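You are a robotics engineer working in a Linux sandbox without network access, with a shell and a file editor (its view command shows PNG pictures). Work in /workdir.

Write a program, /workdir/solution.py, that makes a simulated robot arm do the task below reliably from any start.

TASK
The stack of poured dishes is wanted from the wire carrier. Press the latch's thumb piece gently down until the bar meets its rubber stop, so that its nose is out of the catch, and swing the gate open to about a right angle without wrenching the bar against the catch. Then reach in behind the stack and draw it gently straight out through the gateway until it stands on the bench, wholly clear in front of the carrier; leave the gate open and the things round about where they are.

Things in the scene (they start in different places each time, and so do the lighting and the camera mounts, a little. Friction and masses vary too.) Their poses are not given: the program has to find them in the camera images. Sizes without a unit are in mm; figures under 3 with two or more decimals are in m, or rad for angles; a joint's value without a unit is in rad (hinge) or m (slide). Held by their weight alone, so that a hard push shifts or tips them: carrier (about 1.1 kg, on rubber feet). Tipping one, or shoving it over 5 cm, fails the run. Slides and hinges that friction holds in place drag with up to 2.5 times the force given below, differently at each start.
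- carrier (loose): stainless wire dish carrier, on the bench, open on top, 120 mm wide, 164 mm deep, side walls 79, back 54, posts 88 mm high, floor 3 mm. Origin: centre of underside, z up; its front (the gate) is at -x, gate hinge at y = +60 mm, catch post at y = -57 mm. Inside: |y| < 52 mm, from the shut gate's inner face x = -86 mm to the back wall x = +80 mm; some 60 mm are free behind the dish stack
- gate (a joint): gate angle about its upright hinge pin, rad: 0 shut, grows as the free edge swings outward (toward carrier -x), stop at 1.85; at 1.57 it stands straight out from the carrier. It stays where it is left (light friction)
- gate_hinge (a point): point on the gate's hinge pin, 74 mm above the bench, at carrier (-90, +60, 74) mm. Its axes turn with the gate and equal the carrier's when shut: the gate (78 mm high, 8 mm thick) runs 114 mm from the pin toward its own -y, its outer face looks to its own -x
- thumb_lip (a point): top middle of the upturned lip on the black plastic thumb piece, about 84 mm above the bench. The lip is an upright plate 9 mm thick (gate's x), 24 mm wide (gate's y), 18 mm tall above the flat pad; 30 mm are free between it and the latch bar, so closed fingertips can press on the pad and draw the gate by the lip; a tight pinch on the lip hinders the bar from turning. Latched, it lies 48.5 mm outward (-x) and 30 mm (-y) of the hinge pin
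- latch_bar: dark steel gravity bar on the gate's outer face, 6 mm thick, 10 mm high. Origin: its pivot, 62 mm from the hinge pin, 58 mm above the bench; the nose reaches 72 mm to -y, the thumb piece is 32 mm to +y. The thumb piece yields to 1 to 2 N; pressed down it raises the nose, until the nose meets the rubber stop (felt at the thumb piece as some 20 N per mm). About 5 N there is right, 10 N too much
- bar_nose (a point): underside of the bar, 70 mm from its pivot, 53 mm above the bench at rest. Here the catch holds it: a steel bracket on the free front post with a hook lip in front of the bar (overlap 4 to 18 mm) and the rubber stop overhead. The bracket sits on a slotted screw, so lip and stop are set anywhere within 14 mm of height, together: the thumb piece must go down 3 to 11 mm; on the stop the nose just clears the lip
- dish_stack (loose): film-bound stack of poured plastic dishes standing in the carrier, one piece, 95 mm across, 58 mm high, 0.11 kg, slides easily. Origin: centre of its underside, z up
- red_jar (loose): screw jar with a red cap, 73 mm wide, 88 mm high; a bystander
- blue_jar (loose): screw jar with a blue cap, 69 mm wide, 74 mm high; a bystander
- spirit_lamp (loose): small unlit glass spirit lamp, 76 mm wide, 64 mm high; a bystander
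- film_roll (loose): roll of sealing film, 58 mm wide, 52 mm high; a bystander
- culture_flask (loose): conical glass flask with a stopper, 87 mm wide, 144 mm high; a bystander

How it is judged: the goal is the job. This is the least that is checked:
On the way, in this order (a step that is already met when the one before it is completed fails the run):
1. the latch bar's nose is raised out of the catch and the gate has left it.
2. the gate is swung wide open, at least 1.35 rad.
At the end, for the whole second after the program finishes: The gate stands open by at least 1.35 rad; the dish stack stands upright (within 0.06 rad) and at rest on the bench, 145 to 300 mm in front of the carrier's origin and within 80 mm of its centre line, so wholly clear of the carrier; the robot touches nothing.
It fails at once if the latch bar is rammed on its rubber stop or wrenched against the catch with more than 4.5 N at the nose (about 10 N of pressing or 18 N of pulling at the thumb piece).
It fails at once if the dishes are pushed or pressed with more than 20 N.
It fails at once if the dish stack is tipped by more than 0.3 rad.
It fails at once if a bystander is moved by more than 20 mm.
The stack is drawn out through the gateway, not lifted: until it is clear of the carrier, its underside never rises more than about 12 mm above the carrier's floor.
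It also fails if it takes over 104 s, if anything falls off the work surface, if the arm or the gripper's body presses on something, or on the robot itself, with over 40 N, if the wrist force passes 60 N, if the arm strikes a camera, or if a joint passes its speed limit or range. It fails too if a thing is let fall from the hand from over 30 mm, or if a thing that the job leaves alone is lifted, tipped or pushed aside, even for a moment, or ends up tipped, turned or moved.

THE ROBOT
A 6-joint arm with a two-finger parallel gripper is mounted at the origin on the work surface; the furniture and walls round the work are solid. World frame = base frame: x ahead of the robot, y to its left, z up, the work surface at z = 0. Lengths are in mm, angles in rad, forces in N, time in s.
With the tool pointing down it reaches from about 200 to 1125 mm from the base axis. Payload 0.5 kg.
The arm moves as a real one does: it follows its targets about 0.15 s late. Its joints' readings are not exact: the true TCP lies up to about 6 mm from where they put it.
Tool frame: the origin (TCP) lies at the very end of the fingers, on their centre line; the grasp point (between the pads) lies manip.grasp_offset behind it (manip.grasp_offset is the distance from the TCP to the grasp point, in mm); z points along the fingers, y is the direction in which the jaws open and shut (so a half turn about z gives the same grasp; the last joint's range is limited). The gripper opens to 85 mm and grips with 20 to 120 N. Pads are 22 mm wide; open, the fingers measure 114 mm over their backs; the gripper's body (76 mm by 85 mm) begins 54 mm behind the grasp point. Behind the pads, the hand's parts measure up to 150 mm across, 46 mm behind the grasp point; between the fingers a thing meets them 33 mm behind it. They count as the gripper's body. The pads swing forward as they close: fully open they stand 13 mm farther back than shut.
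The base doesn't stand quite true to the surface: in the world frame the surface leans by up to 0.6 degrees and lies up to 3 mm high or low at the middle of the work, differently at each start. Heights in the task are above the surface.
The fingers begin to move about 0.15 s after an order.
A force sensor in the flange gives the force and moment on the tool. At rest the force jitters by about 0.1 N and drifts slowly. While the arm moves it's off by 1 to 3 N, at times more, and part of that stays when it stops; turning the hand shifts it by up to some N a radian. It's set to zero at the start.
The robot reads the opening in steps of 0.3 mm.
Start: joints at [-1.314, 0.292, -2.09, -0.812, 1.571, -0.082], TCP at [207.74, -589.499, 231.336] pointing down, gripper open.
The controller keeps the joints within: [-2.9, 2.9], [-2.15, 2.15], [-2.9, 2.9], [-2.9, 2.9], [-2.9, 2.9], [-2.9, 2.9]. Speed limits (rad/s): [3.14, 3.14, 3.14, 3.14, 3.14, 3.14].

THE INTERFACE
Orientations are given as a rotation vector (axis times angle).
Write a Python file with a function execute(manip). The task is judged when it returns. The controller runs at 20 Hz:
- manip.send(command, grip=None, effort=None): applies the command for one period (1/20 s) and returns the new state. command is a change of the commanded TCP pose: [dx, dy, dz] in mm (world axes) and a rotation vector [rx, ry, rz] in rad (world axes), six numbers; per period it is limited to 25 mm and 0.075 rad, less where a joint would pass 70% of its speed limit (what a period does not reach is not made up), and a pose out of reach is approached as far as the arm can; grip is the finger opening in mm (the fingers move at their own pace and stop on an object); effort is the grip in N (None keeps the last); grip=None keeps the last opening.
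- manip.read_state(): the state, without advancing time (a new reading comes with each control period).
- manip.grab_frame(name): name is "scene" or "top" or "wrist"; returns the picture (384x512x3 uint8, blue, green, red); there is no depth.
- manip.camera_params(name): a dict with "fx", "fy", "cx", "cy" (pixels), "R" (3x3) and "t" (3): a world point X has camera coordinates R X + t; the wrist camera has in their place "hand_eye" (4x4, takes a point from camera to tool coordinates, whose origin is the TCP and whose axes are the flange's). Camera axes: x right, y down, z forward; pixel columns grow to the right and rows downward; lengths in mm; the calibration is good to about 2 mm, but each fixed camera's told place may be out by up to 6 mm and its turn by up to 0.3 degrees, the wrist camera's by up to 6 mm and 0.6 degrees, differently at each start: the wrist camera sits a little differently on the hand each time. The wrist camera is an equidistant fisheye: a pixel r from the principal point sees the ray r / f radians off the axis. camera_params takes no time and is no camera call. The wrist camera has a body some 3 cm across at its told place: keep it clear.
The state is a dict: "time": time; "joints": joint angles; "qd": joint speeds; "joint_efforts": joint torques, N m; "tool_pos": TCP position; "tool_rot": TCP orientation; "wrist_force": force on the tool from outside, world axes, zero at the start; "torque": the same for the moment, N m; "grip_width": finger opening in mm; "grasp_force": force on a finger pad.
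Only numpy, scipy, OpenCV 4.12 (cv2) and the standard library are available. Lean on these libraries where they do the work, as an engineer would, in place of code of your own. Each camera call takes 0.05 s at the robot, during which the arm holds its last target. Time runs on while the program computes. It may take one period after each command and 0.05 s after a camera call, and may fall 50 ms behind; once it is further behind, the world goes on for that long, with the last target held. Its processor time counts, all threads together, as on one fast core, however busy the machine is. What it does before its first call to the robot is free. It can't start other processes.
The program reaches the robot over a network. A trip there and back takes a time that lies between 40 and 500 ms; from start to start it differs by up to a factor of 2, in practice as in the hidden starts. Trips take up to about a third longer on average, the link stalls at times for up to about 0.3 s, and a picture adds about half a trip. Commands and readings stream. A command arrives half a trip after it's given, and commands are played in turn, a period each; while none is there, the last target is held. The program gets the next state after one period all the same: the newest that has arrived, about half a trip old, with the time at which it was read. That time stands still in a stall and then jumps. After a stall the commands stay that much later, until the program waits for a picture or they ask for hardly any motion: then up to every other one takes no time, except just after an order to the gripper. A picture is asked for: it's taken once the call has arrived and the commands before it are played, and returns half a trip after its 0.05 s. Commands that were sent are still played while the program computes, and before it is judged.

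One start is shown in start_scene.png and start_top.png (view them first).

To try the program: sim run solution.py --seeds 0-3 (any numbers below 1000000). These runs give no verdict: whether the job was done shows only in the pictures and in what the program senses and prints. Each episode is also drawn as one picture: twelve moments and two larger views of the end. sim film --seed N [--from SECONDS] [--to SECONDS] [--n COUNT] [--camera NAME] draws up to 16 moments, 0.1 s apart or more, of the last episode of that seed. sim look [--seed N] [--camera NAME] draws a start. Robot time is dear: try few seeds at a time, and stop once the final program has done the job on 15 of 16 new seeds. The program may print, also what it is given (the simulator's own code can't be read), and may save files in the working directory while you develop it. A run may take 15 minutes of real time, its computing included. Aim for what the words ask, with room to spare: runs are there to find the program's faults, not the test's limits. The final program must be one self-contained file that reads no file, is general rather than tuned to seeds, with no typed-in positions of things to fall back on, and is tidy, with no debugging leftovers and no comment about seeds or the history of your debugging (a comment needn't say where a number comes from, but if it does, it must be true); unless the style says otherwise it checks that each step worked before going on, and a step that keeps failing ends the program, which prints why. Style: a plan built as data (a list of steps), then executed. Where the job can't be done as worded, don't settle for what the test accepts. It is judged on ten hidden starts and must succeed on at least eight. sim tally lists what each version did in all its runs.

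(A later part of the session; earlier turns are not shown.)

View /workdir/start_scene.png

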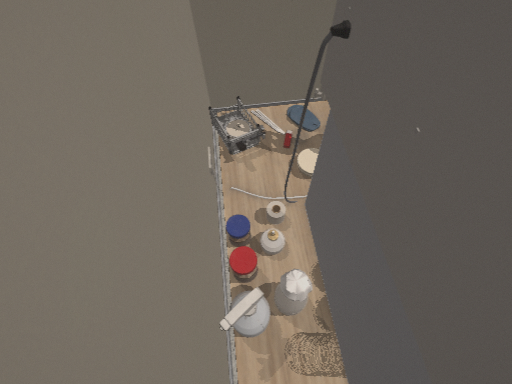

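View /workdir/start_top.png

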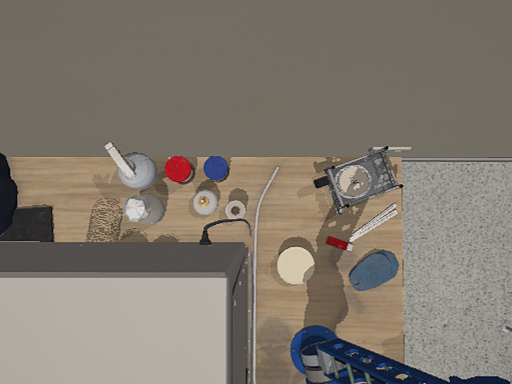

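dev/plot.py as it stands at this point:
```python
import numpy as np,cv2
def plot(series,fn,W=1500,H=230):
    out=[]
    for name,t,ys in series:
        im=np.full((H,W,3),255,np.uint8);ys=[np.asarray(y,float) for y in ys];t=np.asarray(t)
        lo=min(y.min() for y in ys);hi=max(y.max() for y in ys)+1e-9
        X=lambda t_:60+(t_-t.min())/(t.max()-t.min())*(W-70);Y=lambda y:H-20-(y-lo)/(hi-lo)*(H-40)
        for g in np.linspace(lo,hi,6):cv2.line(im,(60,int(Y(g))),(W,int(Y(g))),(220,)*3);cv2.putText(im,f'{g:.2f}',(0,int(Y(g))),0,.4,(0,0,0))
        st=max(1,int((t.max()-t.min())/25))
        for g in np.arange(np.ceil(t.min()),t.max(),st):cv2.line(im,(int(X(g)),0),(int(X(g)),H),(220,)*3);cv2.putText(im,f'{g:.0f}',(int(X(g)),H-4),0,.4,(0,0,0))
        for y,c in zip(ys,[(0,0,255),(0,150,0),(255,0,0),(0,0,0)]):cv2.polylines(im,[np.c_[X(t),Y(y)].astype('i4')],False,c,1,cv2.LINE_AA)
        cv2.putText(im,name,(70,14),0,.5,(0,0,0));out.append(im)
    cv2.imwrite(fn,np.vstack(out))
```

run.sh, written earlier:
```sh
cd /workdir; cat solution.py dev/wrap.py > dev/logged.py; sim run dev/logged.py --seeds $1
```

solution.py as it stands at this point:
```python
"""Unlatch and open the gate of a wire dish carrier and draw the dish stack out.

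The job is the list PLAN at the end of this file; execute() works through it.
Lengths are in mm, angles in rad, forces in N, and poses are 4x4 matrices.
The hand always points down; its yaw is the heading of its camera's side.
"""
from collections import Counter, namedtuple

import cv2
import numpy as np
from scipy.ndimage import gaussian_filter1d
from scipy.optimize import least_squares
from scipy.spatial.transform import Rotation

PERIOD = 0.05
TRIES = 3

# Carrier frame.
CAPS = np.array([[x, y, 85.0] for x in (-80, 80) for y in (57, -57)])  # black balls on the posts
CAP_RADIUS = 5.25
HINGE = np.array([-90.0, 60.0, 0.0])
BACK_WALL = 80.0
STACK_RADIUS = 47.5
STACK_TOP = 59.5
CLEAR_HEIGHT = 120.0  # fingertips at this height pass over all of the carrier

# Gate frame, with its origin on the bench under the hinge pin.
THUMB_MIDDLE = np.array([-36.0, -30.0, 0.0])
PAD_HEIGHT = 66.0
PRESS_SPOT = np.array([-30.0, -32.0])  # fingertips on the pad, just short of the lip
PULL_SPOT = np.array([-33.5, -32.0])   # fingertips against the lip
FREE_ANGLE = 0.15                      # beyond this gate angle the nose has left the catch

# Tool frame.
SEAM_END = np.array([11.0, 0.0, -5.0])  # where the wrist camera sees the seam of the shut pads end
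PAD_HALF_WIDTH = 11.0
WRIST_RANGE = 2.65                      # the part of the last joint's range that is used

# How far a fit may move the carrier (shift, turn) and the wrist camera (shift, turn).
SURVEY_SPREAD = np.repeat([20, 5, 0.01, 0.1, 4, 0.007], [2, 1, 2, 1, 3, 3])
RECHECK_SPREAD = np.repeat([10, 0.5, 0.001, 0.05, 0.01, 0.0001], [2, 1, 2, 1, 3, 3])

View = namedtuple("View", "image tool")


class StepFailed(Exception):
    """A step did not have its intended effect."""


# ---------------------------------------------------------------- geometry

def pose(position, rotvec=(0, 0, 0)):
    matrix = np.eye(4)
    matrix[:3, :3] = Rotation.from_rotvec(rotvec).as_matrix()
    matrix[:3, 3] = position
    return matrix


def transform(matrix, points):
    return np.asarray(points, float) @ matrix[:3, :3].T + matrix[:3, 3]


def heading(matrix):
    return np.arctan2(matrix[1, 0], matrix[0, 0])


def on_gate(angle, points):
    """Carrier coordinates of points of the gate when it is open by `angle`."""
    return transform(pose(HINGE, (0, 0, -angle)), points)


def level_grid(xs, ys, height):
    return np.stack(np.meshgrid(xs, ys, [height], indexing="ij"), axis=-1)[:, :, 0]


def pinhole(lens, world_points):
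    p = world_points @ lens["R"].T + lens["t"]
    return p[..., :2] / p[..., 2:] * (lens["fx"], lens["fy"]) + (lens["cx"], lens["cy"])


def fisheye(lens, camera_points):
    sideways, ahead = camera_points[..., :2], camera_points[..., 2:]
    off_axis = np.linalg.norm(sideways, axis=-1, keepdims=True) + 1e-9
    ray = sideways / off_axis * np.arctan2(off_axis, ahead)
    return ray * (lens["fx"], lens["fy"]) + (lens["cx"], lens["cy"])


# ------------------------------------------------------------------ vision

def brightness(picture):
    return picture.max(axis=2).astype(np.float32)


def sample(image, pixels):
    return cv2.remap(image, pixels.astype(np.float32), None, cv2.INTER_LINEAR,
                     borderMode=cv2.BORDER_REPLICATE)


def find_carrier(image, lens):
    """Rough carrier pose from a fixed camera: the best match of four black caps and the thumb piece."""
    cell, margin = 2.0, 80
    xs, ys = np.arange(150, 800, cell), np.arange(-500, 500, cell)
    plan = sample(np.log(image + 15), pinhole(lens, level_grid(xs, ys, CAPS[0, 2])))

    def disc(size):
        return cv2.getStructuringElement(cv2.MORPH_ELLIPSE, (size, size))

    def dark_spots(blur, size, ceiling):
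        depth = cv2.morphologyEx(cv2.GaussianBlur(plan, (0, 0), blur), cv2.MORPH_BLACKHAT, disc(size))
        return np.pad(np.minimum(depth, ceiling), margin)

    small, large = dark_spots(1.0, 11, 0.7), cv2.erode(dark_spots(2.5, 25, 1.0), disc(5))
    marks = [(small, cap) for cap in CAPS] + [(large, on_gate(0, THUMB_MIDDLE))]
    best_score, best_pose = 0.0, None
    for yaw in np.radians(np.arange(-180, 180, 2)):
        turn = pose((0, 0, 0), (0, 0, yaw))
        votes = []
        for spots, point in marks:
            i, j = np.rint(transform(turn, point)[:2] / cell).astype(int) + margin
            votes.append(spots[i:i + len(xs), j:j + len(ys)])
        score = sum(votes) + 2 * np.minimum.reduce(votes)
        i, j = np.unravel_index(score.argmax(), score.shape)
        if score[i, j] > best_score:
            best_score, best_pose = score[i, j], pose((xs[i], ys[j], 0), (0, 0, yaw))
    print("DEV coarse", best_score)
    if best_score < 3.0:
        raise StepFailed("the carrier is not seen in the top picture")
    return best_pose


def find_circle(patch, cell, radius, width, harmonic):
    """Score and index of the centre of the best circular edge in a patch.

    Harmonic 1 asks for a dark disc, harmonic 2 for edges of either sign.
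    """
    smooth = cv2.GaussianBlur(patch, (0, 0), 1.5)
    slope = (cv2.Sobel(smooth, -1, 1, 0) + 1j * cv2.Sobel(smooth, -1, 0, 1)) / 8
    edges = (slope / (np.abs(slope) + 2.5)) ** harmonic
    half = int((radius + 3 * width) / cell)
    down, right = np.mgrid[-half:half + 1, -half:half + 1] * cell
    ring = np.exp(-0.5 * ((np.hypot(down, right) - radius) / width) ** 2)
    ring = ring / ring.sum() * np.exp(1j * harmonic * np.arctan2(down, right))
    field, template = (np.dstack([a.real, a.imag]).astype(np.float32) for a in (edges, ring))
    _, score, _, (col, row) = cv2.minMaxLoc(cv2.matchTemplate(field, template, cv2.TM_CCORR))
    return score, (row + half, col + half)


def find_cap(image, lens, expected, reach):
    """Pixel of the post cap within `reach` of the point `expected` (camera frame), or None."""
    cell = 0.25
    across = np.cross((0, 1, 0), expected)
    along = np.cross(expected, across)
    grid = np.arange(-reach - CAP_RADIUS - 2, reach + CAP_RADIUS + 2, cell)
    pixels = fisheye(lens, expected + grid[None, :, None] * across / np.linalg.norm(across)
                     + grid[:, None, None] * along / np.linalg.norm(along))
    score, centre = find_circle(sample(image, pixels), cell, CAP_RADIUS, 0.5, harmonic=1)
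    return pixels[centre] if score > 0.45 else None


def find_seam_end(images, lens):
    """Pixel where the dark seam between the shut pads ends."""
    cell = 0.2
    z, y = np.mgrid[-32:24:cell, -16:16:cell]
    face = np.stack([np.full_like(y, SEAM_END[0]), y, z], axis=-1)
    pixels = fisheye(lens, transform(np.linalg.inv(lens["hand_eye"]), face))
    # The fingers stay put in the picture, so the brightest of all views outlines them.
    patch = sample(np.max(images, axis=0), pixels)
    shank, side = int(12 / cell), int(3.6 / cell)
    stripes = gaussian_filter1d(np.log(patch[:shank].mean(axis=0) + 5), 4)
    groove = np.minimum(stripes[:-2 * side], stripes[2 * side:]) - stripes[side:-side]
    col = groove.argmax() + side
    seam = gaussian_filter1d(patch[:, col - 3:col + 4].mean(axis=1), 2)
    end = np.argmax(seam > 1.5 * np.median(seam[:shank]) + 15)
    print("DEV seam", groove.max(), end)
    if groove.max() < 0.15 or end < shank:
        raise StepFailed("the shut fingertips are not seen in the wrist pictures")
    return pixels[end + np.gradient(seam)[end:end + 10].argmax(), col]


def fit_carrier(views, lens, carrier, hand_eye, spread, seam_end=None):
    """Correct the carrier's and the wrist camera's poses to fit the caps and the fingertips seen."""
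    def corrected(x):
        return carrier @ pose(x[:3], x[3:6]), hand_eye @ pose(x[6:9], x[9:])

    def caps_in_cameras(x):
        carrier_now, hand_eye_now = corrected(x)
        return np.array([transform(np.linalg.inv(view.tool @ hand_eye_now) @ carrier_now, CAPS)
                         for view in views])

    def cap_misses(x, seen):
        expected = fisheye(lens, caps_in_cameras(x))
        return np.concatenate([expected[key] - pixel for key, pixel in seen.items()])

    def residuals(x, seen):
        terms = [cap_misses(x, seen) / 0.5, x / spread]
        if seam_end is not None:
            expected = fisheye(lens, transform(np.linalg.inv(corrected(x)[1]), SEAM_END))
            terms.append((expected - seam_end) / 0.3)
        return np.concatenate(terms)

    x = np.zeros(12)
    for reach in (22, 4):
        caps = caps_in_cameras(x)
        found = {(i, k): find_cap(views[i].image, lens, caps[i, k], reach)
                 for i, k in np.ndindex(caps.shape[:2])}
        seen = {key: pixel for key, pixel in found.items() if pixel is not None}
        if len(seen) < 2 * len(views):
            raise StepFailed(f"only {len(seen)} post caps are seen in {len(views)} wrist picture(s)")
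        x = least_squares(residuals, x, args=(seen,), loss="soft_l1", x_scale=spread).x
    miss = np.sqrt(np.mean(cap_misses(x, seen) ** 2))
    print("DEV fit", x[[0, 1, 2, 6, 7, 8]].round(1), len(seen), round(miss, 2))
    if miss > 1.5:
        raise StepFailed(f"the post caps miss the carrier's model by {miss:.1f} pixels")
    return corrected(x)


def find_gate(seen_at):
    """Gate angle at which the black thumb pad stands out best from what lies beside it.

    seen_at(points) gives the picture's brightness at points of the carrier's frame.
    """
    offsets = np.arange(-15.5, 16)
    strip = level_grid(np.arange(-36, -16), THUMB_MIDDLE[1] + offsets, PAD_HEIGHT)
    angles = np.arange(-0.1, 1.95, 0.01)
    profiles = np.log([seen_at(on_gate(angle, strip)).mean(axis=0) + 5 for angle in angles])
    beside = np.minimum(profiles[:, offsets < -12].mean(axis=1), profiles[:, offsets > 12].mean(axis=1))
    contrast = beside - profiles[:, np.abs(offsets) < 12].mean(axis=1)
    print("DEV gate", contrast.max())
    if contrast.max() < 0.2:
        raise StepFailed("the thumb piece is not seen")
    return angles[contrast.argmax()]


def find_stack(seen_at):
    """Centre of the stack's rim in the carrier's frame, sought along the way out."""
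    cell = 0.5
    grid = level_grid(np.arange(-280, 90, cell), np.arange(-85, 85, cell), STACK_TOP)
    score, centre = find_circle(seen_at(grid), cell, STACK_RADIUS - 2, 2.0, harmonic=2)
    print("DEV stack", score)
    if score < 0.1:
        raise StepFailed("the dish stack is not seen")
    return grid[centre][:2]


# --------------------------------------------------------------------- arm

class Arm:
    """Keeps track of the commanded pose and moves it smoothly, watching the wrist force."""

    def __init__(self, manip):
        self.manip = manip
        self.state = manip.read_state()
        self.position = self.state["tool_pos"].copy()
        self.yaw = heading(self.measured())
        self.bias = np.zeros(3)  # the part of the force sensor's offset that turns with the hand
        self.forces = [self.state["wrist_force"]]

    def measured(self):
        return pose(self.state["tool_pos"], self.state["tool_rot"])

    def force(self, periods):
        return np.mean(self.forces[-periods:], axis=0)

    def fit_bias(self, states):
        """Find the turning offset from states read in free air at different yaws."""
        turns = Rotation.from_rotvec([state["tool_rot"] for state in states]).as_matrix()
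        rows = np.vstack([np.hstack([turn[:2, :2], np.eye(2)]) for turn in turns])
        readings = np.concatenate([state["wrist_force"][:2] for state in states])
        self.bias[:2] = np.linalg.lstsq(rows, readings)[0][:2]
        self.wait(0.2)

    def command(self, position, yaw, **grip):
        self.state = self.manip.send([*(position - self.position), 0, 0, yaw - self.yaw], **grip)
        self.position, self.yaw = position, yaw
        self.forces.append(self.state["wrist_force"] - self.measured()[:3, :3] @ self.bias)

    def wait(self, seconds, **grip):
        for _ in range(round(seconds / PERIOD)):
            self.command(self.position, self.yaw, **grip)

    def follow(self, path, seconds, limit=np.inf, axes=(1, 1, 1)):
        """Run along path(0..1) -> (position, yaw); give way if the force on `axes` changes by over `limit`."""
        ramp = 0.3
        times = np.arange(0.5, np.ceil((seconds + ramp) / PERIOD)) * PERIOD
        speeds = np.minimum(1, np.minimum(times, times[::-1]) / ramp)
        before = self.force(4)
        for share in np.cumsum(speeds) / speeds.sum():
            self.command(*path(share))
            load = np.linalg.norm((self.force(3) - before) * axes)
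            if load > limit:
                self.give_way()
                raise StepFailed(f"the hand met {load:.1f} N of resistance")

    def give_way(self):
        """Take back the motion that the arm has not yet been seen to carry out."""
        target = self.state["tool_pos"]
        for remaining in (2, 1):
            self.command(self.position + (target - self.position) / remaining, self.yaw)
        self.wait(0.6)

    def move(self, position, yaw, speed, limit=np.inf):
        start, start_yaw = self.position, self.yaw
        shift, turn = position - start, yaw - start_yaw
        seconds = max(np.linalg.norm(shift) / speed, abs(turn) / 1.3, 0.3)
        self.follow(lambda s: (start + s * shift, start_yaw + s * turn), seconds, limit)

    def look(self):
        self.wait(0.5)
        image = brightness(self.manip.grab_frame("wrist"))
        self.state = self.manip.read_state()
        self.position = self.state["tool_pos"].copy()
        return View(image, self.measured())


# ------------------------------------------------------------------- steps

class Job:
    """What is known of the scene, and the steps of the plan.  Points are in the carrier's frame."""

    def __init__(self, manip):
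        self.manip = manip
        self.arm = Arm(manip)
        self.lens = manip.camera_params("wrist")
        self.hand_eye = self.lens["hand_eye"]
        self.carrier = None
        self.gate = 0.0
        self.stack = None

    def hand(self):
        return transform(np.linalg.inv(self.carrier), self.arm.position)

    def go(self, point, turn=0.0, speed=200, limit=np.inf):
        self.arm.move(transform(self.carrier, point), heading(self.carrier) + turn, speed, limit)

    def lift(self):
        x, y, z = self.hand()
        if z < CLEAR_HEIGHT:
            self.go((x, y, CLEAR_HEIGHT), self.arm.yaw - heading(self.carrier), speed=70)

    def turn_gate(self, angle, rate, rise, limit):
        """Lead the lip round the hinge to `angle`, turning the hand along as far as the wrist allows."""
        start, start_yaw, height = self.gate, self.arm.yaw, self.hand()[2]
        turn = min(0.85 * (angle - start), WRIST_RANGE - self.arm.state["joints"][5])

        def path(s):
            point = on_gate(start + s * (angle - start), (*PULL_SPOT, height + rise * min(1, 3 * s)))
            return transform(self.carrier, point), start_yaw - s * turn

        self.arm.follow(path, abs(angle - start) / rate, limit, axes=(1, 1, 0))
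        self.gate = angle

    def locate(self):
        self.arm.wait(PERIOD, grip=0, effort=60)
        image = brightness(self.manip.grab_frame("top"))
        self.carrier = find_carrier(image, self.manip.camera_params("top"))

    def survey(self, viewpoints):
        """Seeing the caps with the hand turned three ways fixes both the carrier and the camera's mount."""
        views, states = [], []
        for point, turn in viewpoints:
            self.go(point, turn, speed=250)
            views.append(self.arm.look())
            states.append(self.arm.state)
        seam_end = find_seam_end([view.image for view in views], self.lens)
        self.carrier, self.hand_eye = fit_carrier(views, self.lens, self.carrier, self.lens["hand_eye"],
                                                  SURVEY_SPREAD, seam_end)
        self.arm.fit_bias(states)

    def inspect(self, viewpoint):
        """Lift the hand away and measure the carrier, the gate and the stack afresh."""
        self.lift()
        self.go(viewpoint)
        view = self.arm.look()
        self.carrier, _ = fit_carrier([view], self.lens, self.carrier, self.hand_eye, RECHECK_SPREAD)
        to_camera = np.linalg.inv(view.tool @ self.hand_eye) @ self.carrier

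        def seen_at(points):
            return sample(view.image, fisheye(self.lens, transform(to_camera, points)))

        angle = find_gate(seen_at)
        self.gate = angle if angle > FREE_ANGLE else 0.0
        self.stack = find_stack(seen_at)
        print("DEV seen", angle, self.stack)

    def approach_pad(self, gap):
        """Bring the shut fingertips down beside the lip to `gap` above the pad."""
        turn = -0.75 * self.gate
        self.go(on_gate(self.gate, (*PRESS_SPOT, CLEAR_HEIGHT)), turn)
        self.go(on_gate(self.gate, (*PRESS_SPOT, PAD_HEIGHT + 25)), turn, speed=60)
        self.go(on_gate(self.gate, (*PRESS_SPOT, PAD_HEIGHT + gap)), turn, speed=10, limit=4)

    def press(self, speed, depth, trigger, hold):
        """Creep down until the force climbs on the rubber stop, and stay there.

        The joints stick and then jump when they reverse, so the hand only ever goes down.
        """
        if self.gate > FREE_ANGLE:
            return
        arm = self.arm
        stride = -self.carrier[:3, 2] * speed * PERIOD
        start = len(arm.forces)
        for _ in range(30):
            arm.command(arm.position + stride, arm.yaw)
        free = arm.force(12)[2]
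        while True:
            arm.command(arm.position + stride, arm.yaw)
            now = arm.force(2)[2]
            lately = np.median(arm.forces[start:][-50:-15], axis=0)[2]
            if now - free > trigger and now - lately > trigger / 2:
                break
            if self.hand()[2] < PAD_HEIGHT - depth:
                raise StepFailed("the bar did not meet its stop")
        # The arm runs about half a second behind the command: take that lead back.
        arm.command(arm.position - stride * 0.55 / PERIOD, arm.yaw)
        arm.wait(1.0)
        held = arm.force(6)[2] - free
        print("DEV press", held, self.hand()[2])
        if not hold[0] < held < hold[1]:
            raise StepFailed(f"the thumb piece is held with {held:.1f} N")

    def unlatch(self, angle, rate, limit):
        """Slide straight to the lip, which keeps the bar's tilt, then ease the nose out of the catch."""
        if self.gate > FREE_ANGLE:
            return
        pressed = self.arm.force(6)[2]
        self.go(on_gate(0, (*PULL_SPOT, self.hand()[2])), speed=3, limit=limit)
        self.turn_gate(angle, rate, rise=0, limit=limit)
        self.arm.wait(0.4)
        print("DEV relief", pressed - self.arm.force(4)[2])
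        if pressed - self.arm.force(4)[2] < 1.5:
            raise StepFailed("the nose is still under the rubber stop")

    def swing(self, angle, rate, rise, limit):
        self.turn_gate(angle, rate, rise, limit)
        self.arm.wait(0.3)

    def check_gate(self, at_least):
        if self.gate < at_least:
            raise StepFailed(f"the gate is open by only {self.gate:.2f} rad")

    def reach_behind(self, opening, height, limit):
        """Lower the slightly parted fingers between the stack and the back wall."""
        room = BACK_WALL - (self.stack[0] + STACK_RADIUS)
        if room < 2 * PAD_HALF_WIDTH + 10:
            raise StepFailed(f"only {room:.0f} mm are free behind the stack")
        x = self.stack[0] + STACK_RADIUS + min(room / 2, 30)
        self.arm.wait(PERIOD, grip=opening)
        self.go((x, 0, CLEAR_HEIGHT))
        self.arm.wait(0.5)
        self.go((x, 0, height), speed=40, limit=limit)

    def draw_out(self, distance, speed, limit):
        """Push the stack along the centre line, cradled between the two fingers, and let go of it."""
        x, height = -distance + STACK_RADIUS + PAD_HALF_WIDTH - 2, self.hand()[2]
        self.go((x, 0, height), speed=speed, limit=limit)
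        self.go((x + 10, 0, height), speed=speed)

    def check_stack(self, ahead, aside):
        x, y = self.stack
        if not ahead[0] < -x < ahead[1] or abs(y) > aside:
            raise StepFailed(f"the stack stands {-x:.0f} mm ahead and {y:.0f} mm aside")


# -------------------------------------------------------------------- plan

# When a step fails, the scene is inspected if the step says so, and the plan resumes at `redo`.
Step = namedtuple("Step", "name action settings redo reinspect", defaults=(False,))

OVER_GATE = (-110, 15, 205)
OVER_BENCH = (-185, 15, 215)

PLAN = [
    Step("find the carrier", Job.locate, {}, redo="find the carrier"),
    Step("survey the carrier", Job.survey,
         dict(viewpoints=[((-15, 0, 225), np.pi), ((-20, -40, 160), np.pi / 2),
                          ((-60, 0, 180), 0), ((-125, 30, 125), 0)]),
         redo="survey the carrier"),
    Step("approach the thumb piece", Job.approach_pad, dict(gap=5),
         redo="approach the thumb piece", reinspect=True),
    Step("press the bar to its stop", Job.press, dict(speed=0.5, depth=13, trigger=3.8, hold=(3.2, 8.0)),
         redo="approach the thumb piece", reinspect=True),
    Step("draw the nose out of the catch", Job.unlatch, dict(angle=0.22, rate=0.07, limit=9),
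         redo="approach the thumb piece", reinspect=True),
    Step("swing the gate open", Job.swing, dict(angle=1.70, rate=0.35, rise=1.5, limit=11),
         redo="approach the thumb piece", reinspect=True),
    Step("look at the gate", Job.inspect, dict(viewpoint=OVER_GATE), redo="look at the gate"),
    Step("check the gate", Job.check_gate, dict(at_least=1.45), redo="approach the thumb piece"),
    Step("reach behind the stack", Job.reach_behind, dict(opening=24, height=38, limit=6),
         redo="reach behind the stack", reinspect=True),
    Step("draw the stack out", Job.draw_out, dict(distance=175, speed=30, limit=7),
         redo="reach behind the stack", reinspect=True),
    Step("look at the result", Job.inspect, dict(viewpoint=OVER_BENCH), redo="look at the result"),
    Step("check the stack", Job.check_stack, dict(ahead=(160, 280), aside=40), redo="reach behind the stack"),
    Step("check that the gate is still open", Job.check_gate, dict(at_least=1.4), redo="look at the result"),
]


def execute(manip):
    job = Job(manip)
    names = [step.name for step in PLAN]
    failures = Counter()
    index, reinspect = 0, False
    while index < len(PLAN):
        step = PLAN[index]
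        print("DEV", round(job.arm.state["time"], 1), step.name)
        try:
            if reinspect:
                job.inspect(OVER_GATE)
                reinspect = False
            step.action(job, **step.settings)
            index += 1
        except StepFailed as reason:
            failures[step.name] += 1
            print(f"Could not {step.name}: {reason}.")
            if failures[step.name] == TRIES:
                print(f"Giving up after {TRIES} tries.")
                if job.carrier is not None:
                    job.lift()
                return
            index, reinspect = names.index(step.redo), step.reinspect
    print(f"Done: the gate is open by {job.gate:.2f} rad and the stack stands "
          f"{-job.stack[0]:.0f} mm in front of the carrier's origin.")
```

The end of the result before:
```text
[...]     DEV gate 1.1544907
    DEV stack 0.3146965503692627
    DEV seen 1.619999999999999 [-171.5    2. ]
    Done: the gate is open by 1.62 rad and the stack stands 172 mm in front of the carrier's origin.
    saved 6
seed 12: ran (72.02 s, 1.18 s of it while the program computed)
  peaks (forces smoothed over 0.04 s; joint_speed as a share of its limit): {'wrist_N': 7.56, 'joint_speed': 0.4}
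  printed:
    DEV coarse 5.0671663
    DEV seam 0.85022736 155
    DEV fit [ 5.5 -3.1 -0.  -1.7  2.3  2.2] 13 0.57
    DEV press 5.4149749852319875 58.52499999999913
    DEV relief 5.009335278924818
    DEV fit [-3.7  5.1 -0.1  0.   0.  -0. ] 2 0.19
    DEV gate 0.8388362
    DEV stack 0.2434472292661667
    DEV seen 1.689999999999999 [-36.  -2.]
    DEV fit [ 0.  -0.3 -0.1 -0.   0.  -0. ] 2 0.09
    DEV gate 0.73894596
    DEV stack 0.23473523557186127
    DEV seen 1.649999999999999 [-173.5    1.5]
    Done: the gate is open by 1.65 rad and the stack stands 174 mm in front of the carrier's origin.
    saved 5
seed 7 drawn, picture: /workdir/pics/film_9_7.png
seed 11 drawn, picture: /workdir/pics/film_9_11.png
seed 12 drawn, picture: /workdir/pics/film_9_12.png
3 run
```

```bash
cd /workdir/dev; cat > v4.py <<'E'
import pickle,cv2,numpy as np,sys
from plot import plot
from scipy.spatial.transform import Rotation as Rot
S=[]
for k in sys.argv[1:]:
    d=pickle.load(open(f'/workdir/dev/r_{k}.pkl','rb'))
    L=d['log'];G=lambda k:np.array([l[k] for l in L]);C=np.linalg.inv(d['carrier']);ap=lambda P:P@C[:3,:3].T+C[:3,3]
    st=[v['state'] for v in d['views'] if v['name']=='wrist'][:4]
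    A=np.vstack([np.c_[Rot.from_rotvec(s['tool_rot']).as_matrix()[:2,:2],np.eye(2)] for s in st]);b=np.r_[np.linalg.lstsq(A,np.concatenate([s['wrist_force'][:2] for s in st]))[0][:2],0]
    t=G('time');P=ap(G('tool_pos'));Q=ap(G('cmd'));R=Rot.from_rotvec(G('tool_rot'));F=G('wrist_force')-R.apply(b)
    i0=np.argmax(Q[:,2]<70.5);i2=i0+np.argmax(Q[i0:,2]>100)+20;i1=i0+np.argmax(np.linalg.norm(Q[i0:,:2]-Q[i0,:2],axis=1)>1)
    F=F-F[i0:i0+20].mean(0);Ft=R.inv().apply(F)*[1,-1,-1]
    m=slice(i1-60,i2);S+=[(f'{k} F hand frame',t[m],Ft[m].T),('z',t[m],[np.clip(P[m,2],0,P[i1,2]+4)])]
plot(S,'b.png',H=220)
E
python3 v4.py 4 6 5; cd ..; sim film --seed 11 --from 40 --to 55 --n 16 --camera wrist
```

View /workdir/dev/b.png

View /workdir/pics/film_9_12.png

```text
picture: /workdir/pics/part_0_11.png
```

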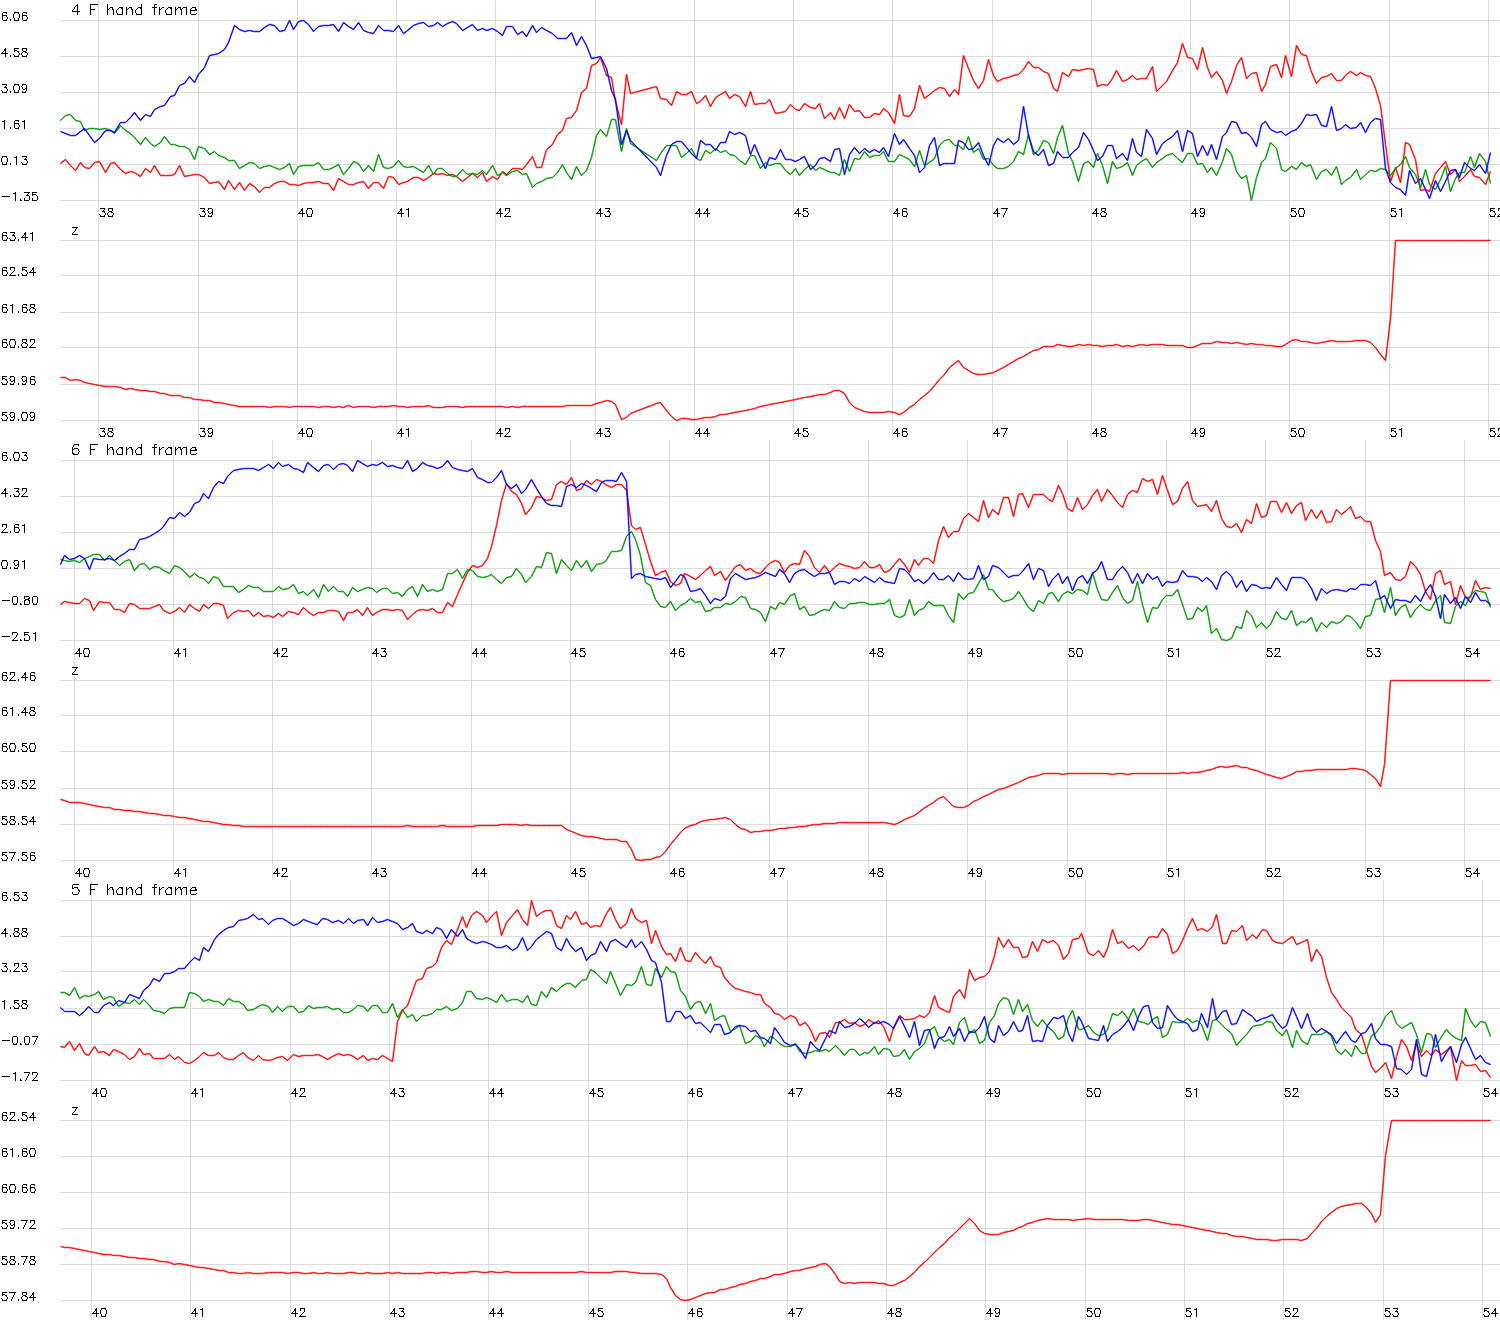

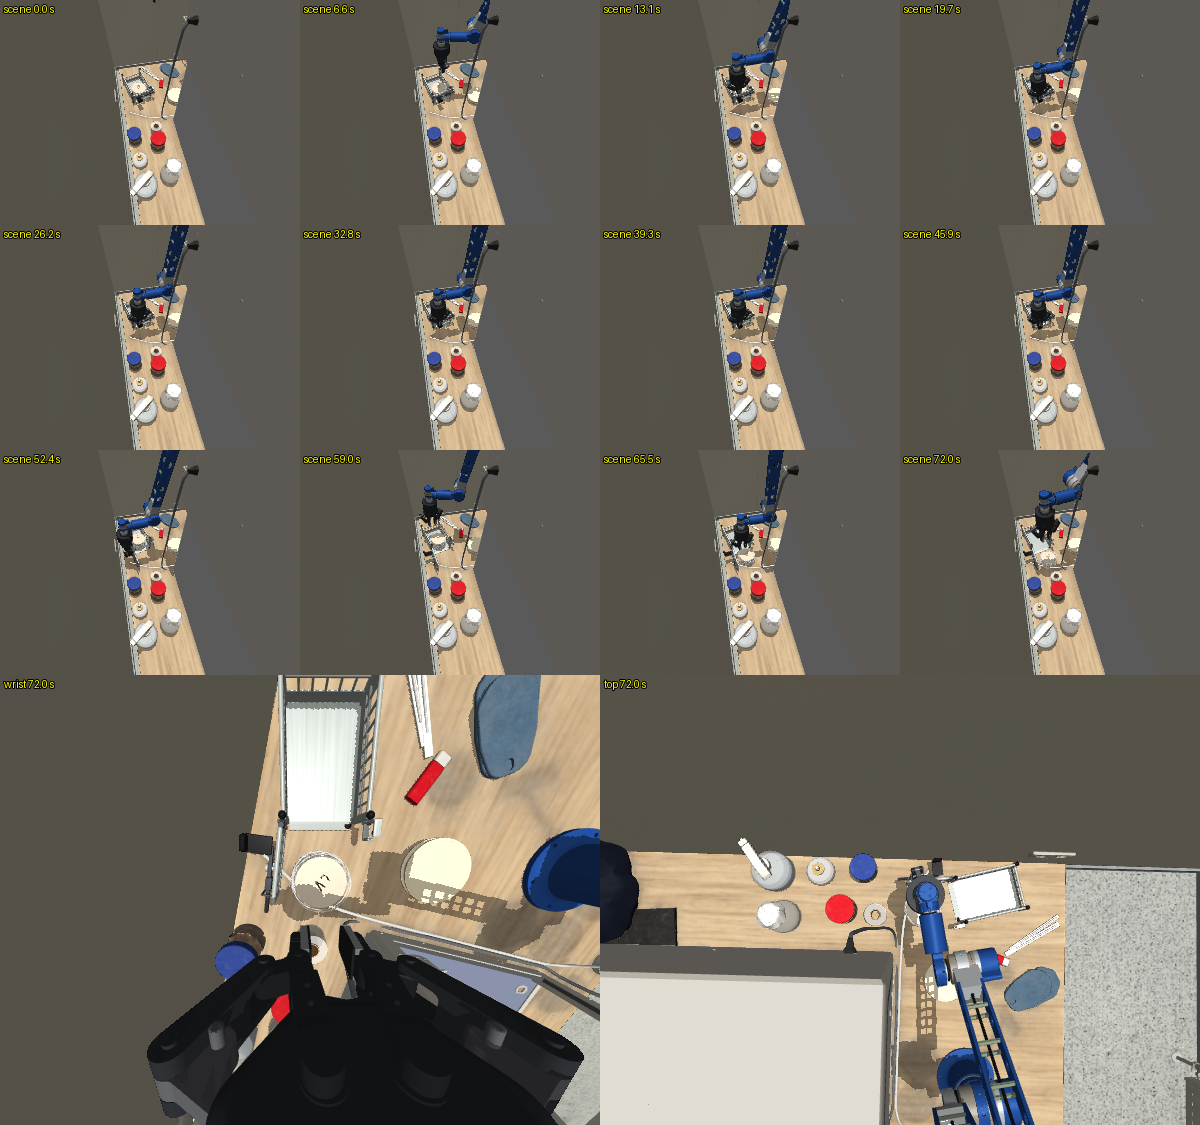

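```bash
cd /workdir; sim film --seed 11 --from 42 --to 54 --n 4 --camera top; sim film --seed 11 --from 42 --to 48 --n 2 --camera wrist; python3 -c "
import cv2,glob
for f in sorted(glob.glob('pics/part*')):print(f,cv2.imread(f).shape)"
```

View /workdir/pics/part_0_11.png

```text
picture: /workdir/pics/part_1_11.png
picture: /workdir/pics/part_2_11.png
pics/part_0_11.png (900, 1200, 3)
pics/part_1_11.png (900, 1200, 3)
pics/part_2_11.png (450, 1200, 3)
```

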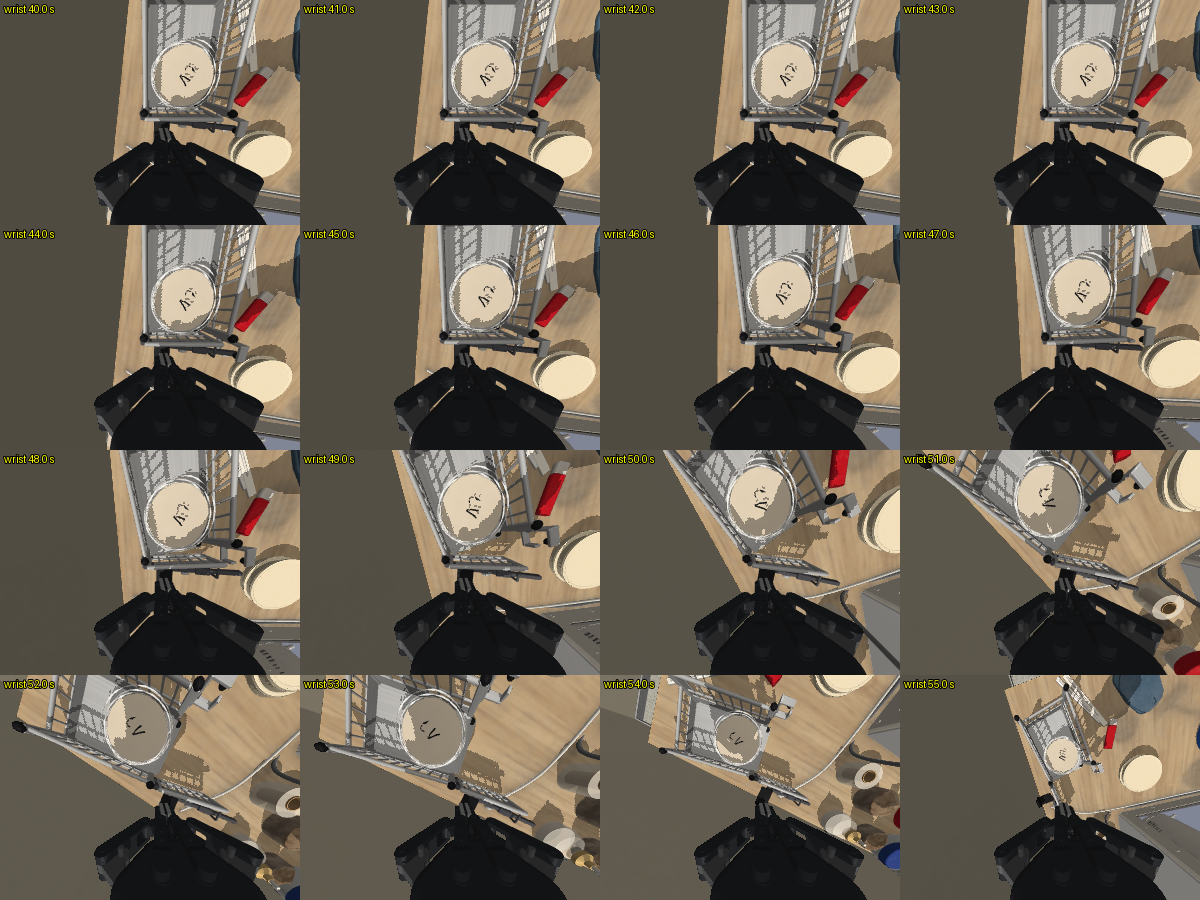

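```bash
cd /workdir; cat > dev/creep.py <<'E'
import sys,pickle,subprocess;sys.path.insert(0,'/workdir')
from solution import *
seed,k,t0,t1,n=sys.argv[1],sys.argv[2],float(sys.argv[3]),float(sys.argv[4]),int(sys.argv[5])
d=pickle.load(open(f'/workdir/dev/r_{k}.pkl','rb'));L=d['log'];t=np.array([l['time'] for l in L]);p=[v for v in d['views'] if v['name']=='wrist'][0]['p']
ts=np.linspace(t0,t1,n)
for a in range(0,n,4):
    f=subprocess.run(f'sim film --seed {seed} --from {ts[a]} --to {ts[a+3]} --n 4 --camera wrist',shell=True,capture_output=True,text=True).stdout.split()[-1]
    im=cv2.imread(f)
    for j in range(4):
        fr=brightness(cv2.resize(im[450*(j//2):450*(j//2+1),600*(j%2):600*(j%2+1)],(512,384),interpolation=cv2.INTER_AREA))
        l=L[np.abs(t-ts[a+j]).argmin()];M=np.linalg.inv(pose(l['tool_pos'],l['tool_rot'])@d['hand_eye'])@d['carrier'];out=[]
        for c in CAPS[:2]:
            px=find_cap(fr,p,transform(M,c),12)
            if px is not None:out.append(least_squares(lambda x:fisheye(p,transform(M,c+[*x,0]))-px,[0,0]).x.round(1))
        print(round(ts[a+j],1),out,transform(np.linalg.inv(d['carrier']),l['tool_pos']).round(1))
E
python3 dev/creep.py 11 6 42 53 12; python3 dev/creep.py 12 5 42 53 12
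```

```text
42.0 [array([ 8.1, -9.5])] [-113.3   24.2   58.5]
43.0 [array([ 8.1, -9.5])] [-113.3   24.1   58.5]
44.0 [] [-113.4   24.1   58.5]
45.0 [] [-118.    24.5   58.3]
46.0 [array([  3.2, -11.3])] [-121.3   26.    58. ]
47.0 [array([  2.9, -10.5])] [-121.8   30.5   58.4]
48.0 [array([  2.3, -10.6])] [-122.9   32.2   58.6]
49.0 [array([-0.3, -9.7])] [-127.1   42.2   59. ]
50.0 [] [-129.3   57.9   59.9]
51.0 [] [-127.1   73.6   59.9]
52.0 [array([-2.6, -2.1])] [-117.4   87.1   59.9]
53.0 [array([-1.4, -0.4])] [-110.5   93.3   60. ]
42.0 [] [-116.    24.5   58.5]
43.0 [] [-116.    24.5   58.6]
44.0 [array([  3. , -10.8])] [-117.3   24.6   58.5]
45.0 [] [-119.3   24.8   58.6]
46.0 [array([  0.9, -12.1])] [-122.6   26.7   57.8]
47.0 [array([ -0.6, -10.8])] [-125.3   31.1   58.5]
48.0 [] [-125.8   32.5   58.3]
49.0 [array([-4.2, -8.2])] [-130.3   45.8   59.6]
50.0 [array([-6.1, -5.7])] [-131.7   61.2   59.9]
51.0 [array([-7.6, -2.4])] [-129.4   76.6   59.8]
52.0 [array([-7.2,  0.8])] [-121.9   88.9   59.4]
53.0 [array([-3.8,  2. ])] [-113.    93.6   60.1]
```

```bash
cd /workdir; sed -i 's/trigger=3.8/trigger=3.1/; s/angle=1.70, rate=0.35/angle=1.70, rate=0.14/; s/dict(gap=5)/dict(gap=4)/' solution.py; sh dev/run.sh 11-11 | grep -v "DEV [0-9]"; cd dev; python3 v4.py 7 6
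```

View /workdir/dev/b.png

```text
seed 11: ran (76.63 s, 1.18 s of it while the program computed)
  peaks (forces smoothed over 0.04 s; joint_speed as a share of its limit): {'wrist_N': 7.24, 'joint_speed': 0.4}
  printed:
    DEV coarse 5.2
    DEV seam 0.99531126 111
    DEV fit [-2.8  9.5 -4.  -2.1 -2.4 -5.5] 14 0.59
    DEV press 4.664040879809941 58.600000000000605
    DEV relief 4.953740235732685
    DEV fit [-4.9  4.1 -0.1  0.   0.  -0. ] 2 0.18
    DEV gate 1.1093504
    DEV stack 0.36538076400756836
    DEV seen 1.629999999999999 [-33.5   3. ]
    DEV fit [-0.   0.3 -0.1  0.   0.  -0. ] 2 0.1
    DEV gate 1.1095326
    DEV stack 0.31820541620254517
    DEV seen 1.629999999999999 [-171.5    1.5]
    Done: the gate is open by 1.63 rad and the stack stands 172 mm in front of the carrier's origin.
    saved 7
seed 11 drawn, picture: /workdir/pics/film_10_11.png
1 run
```

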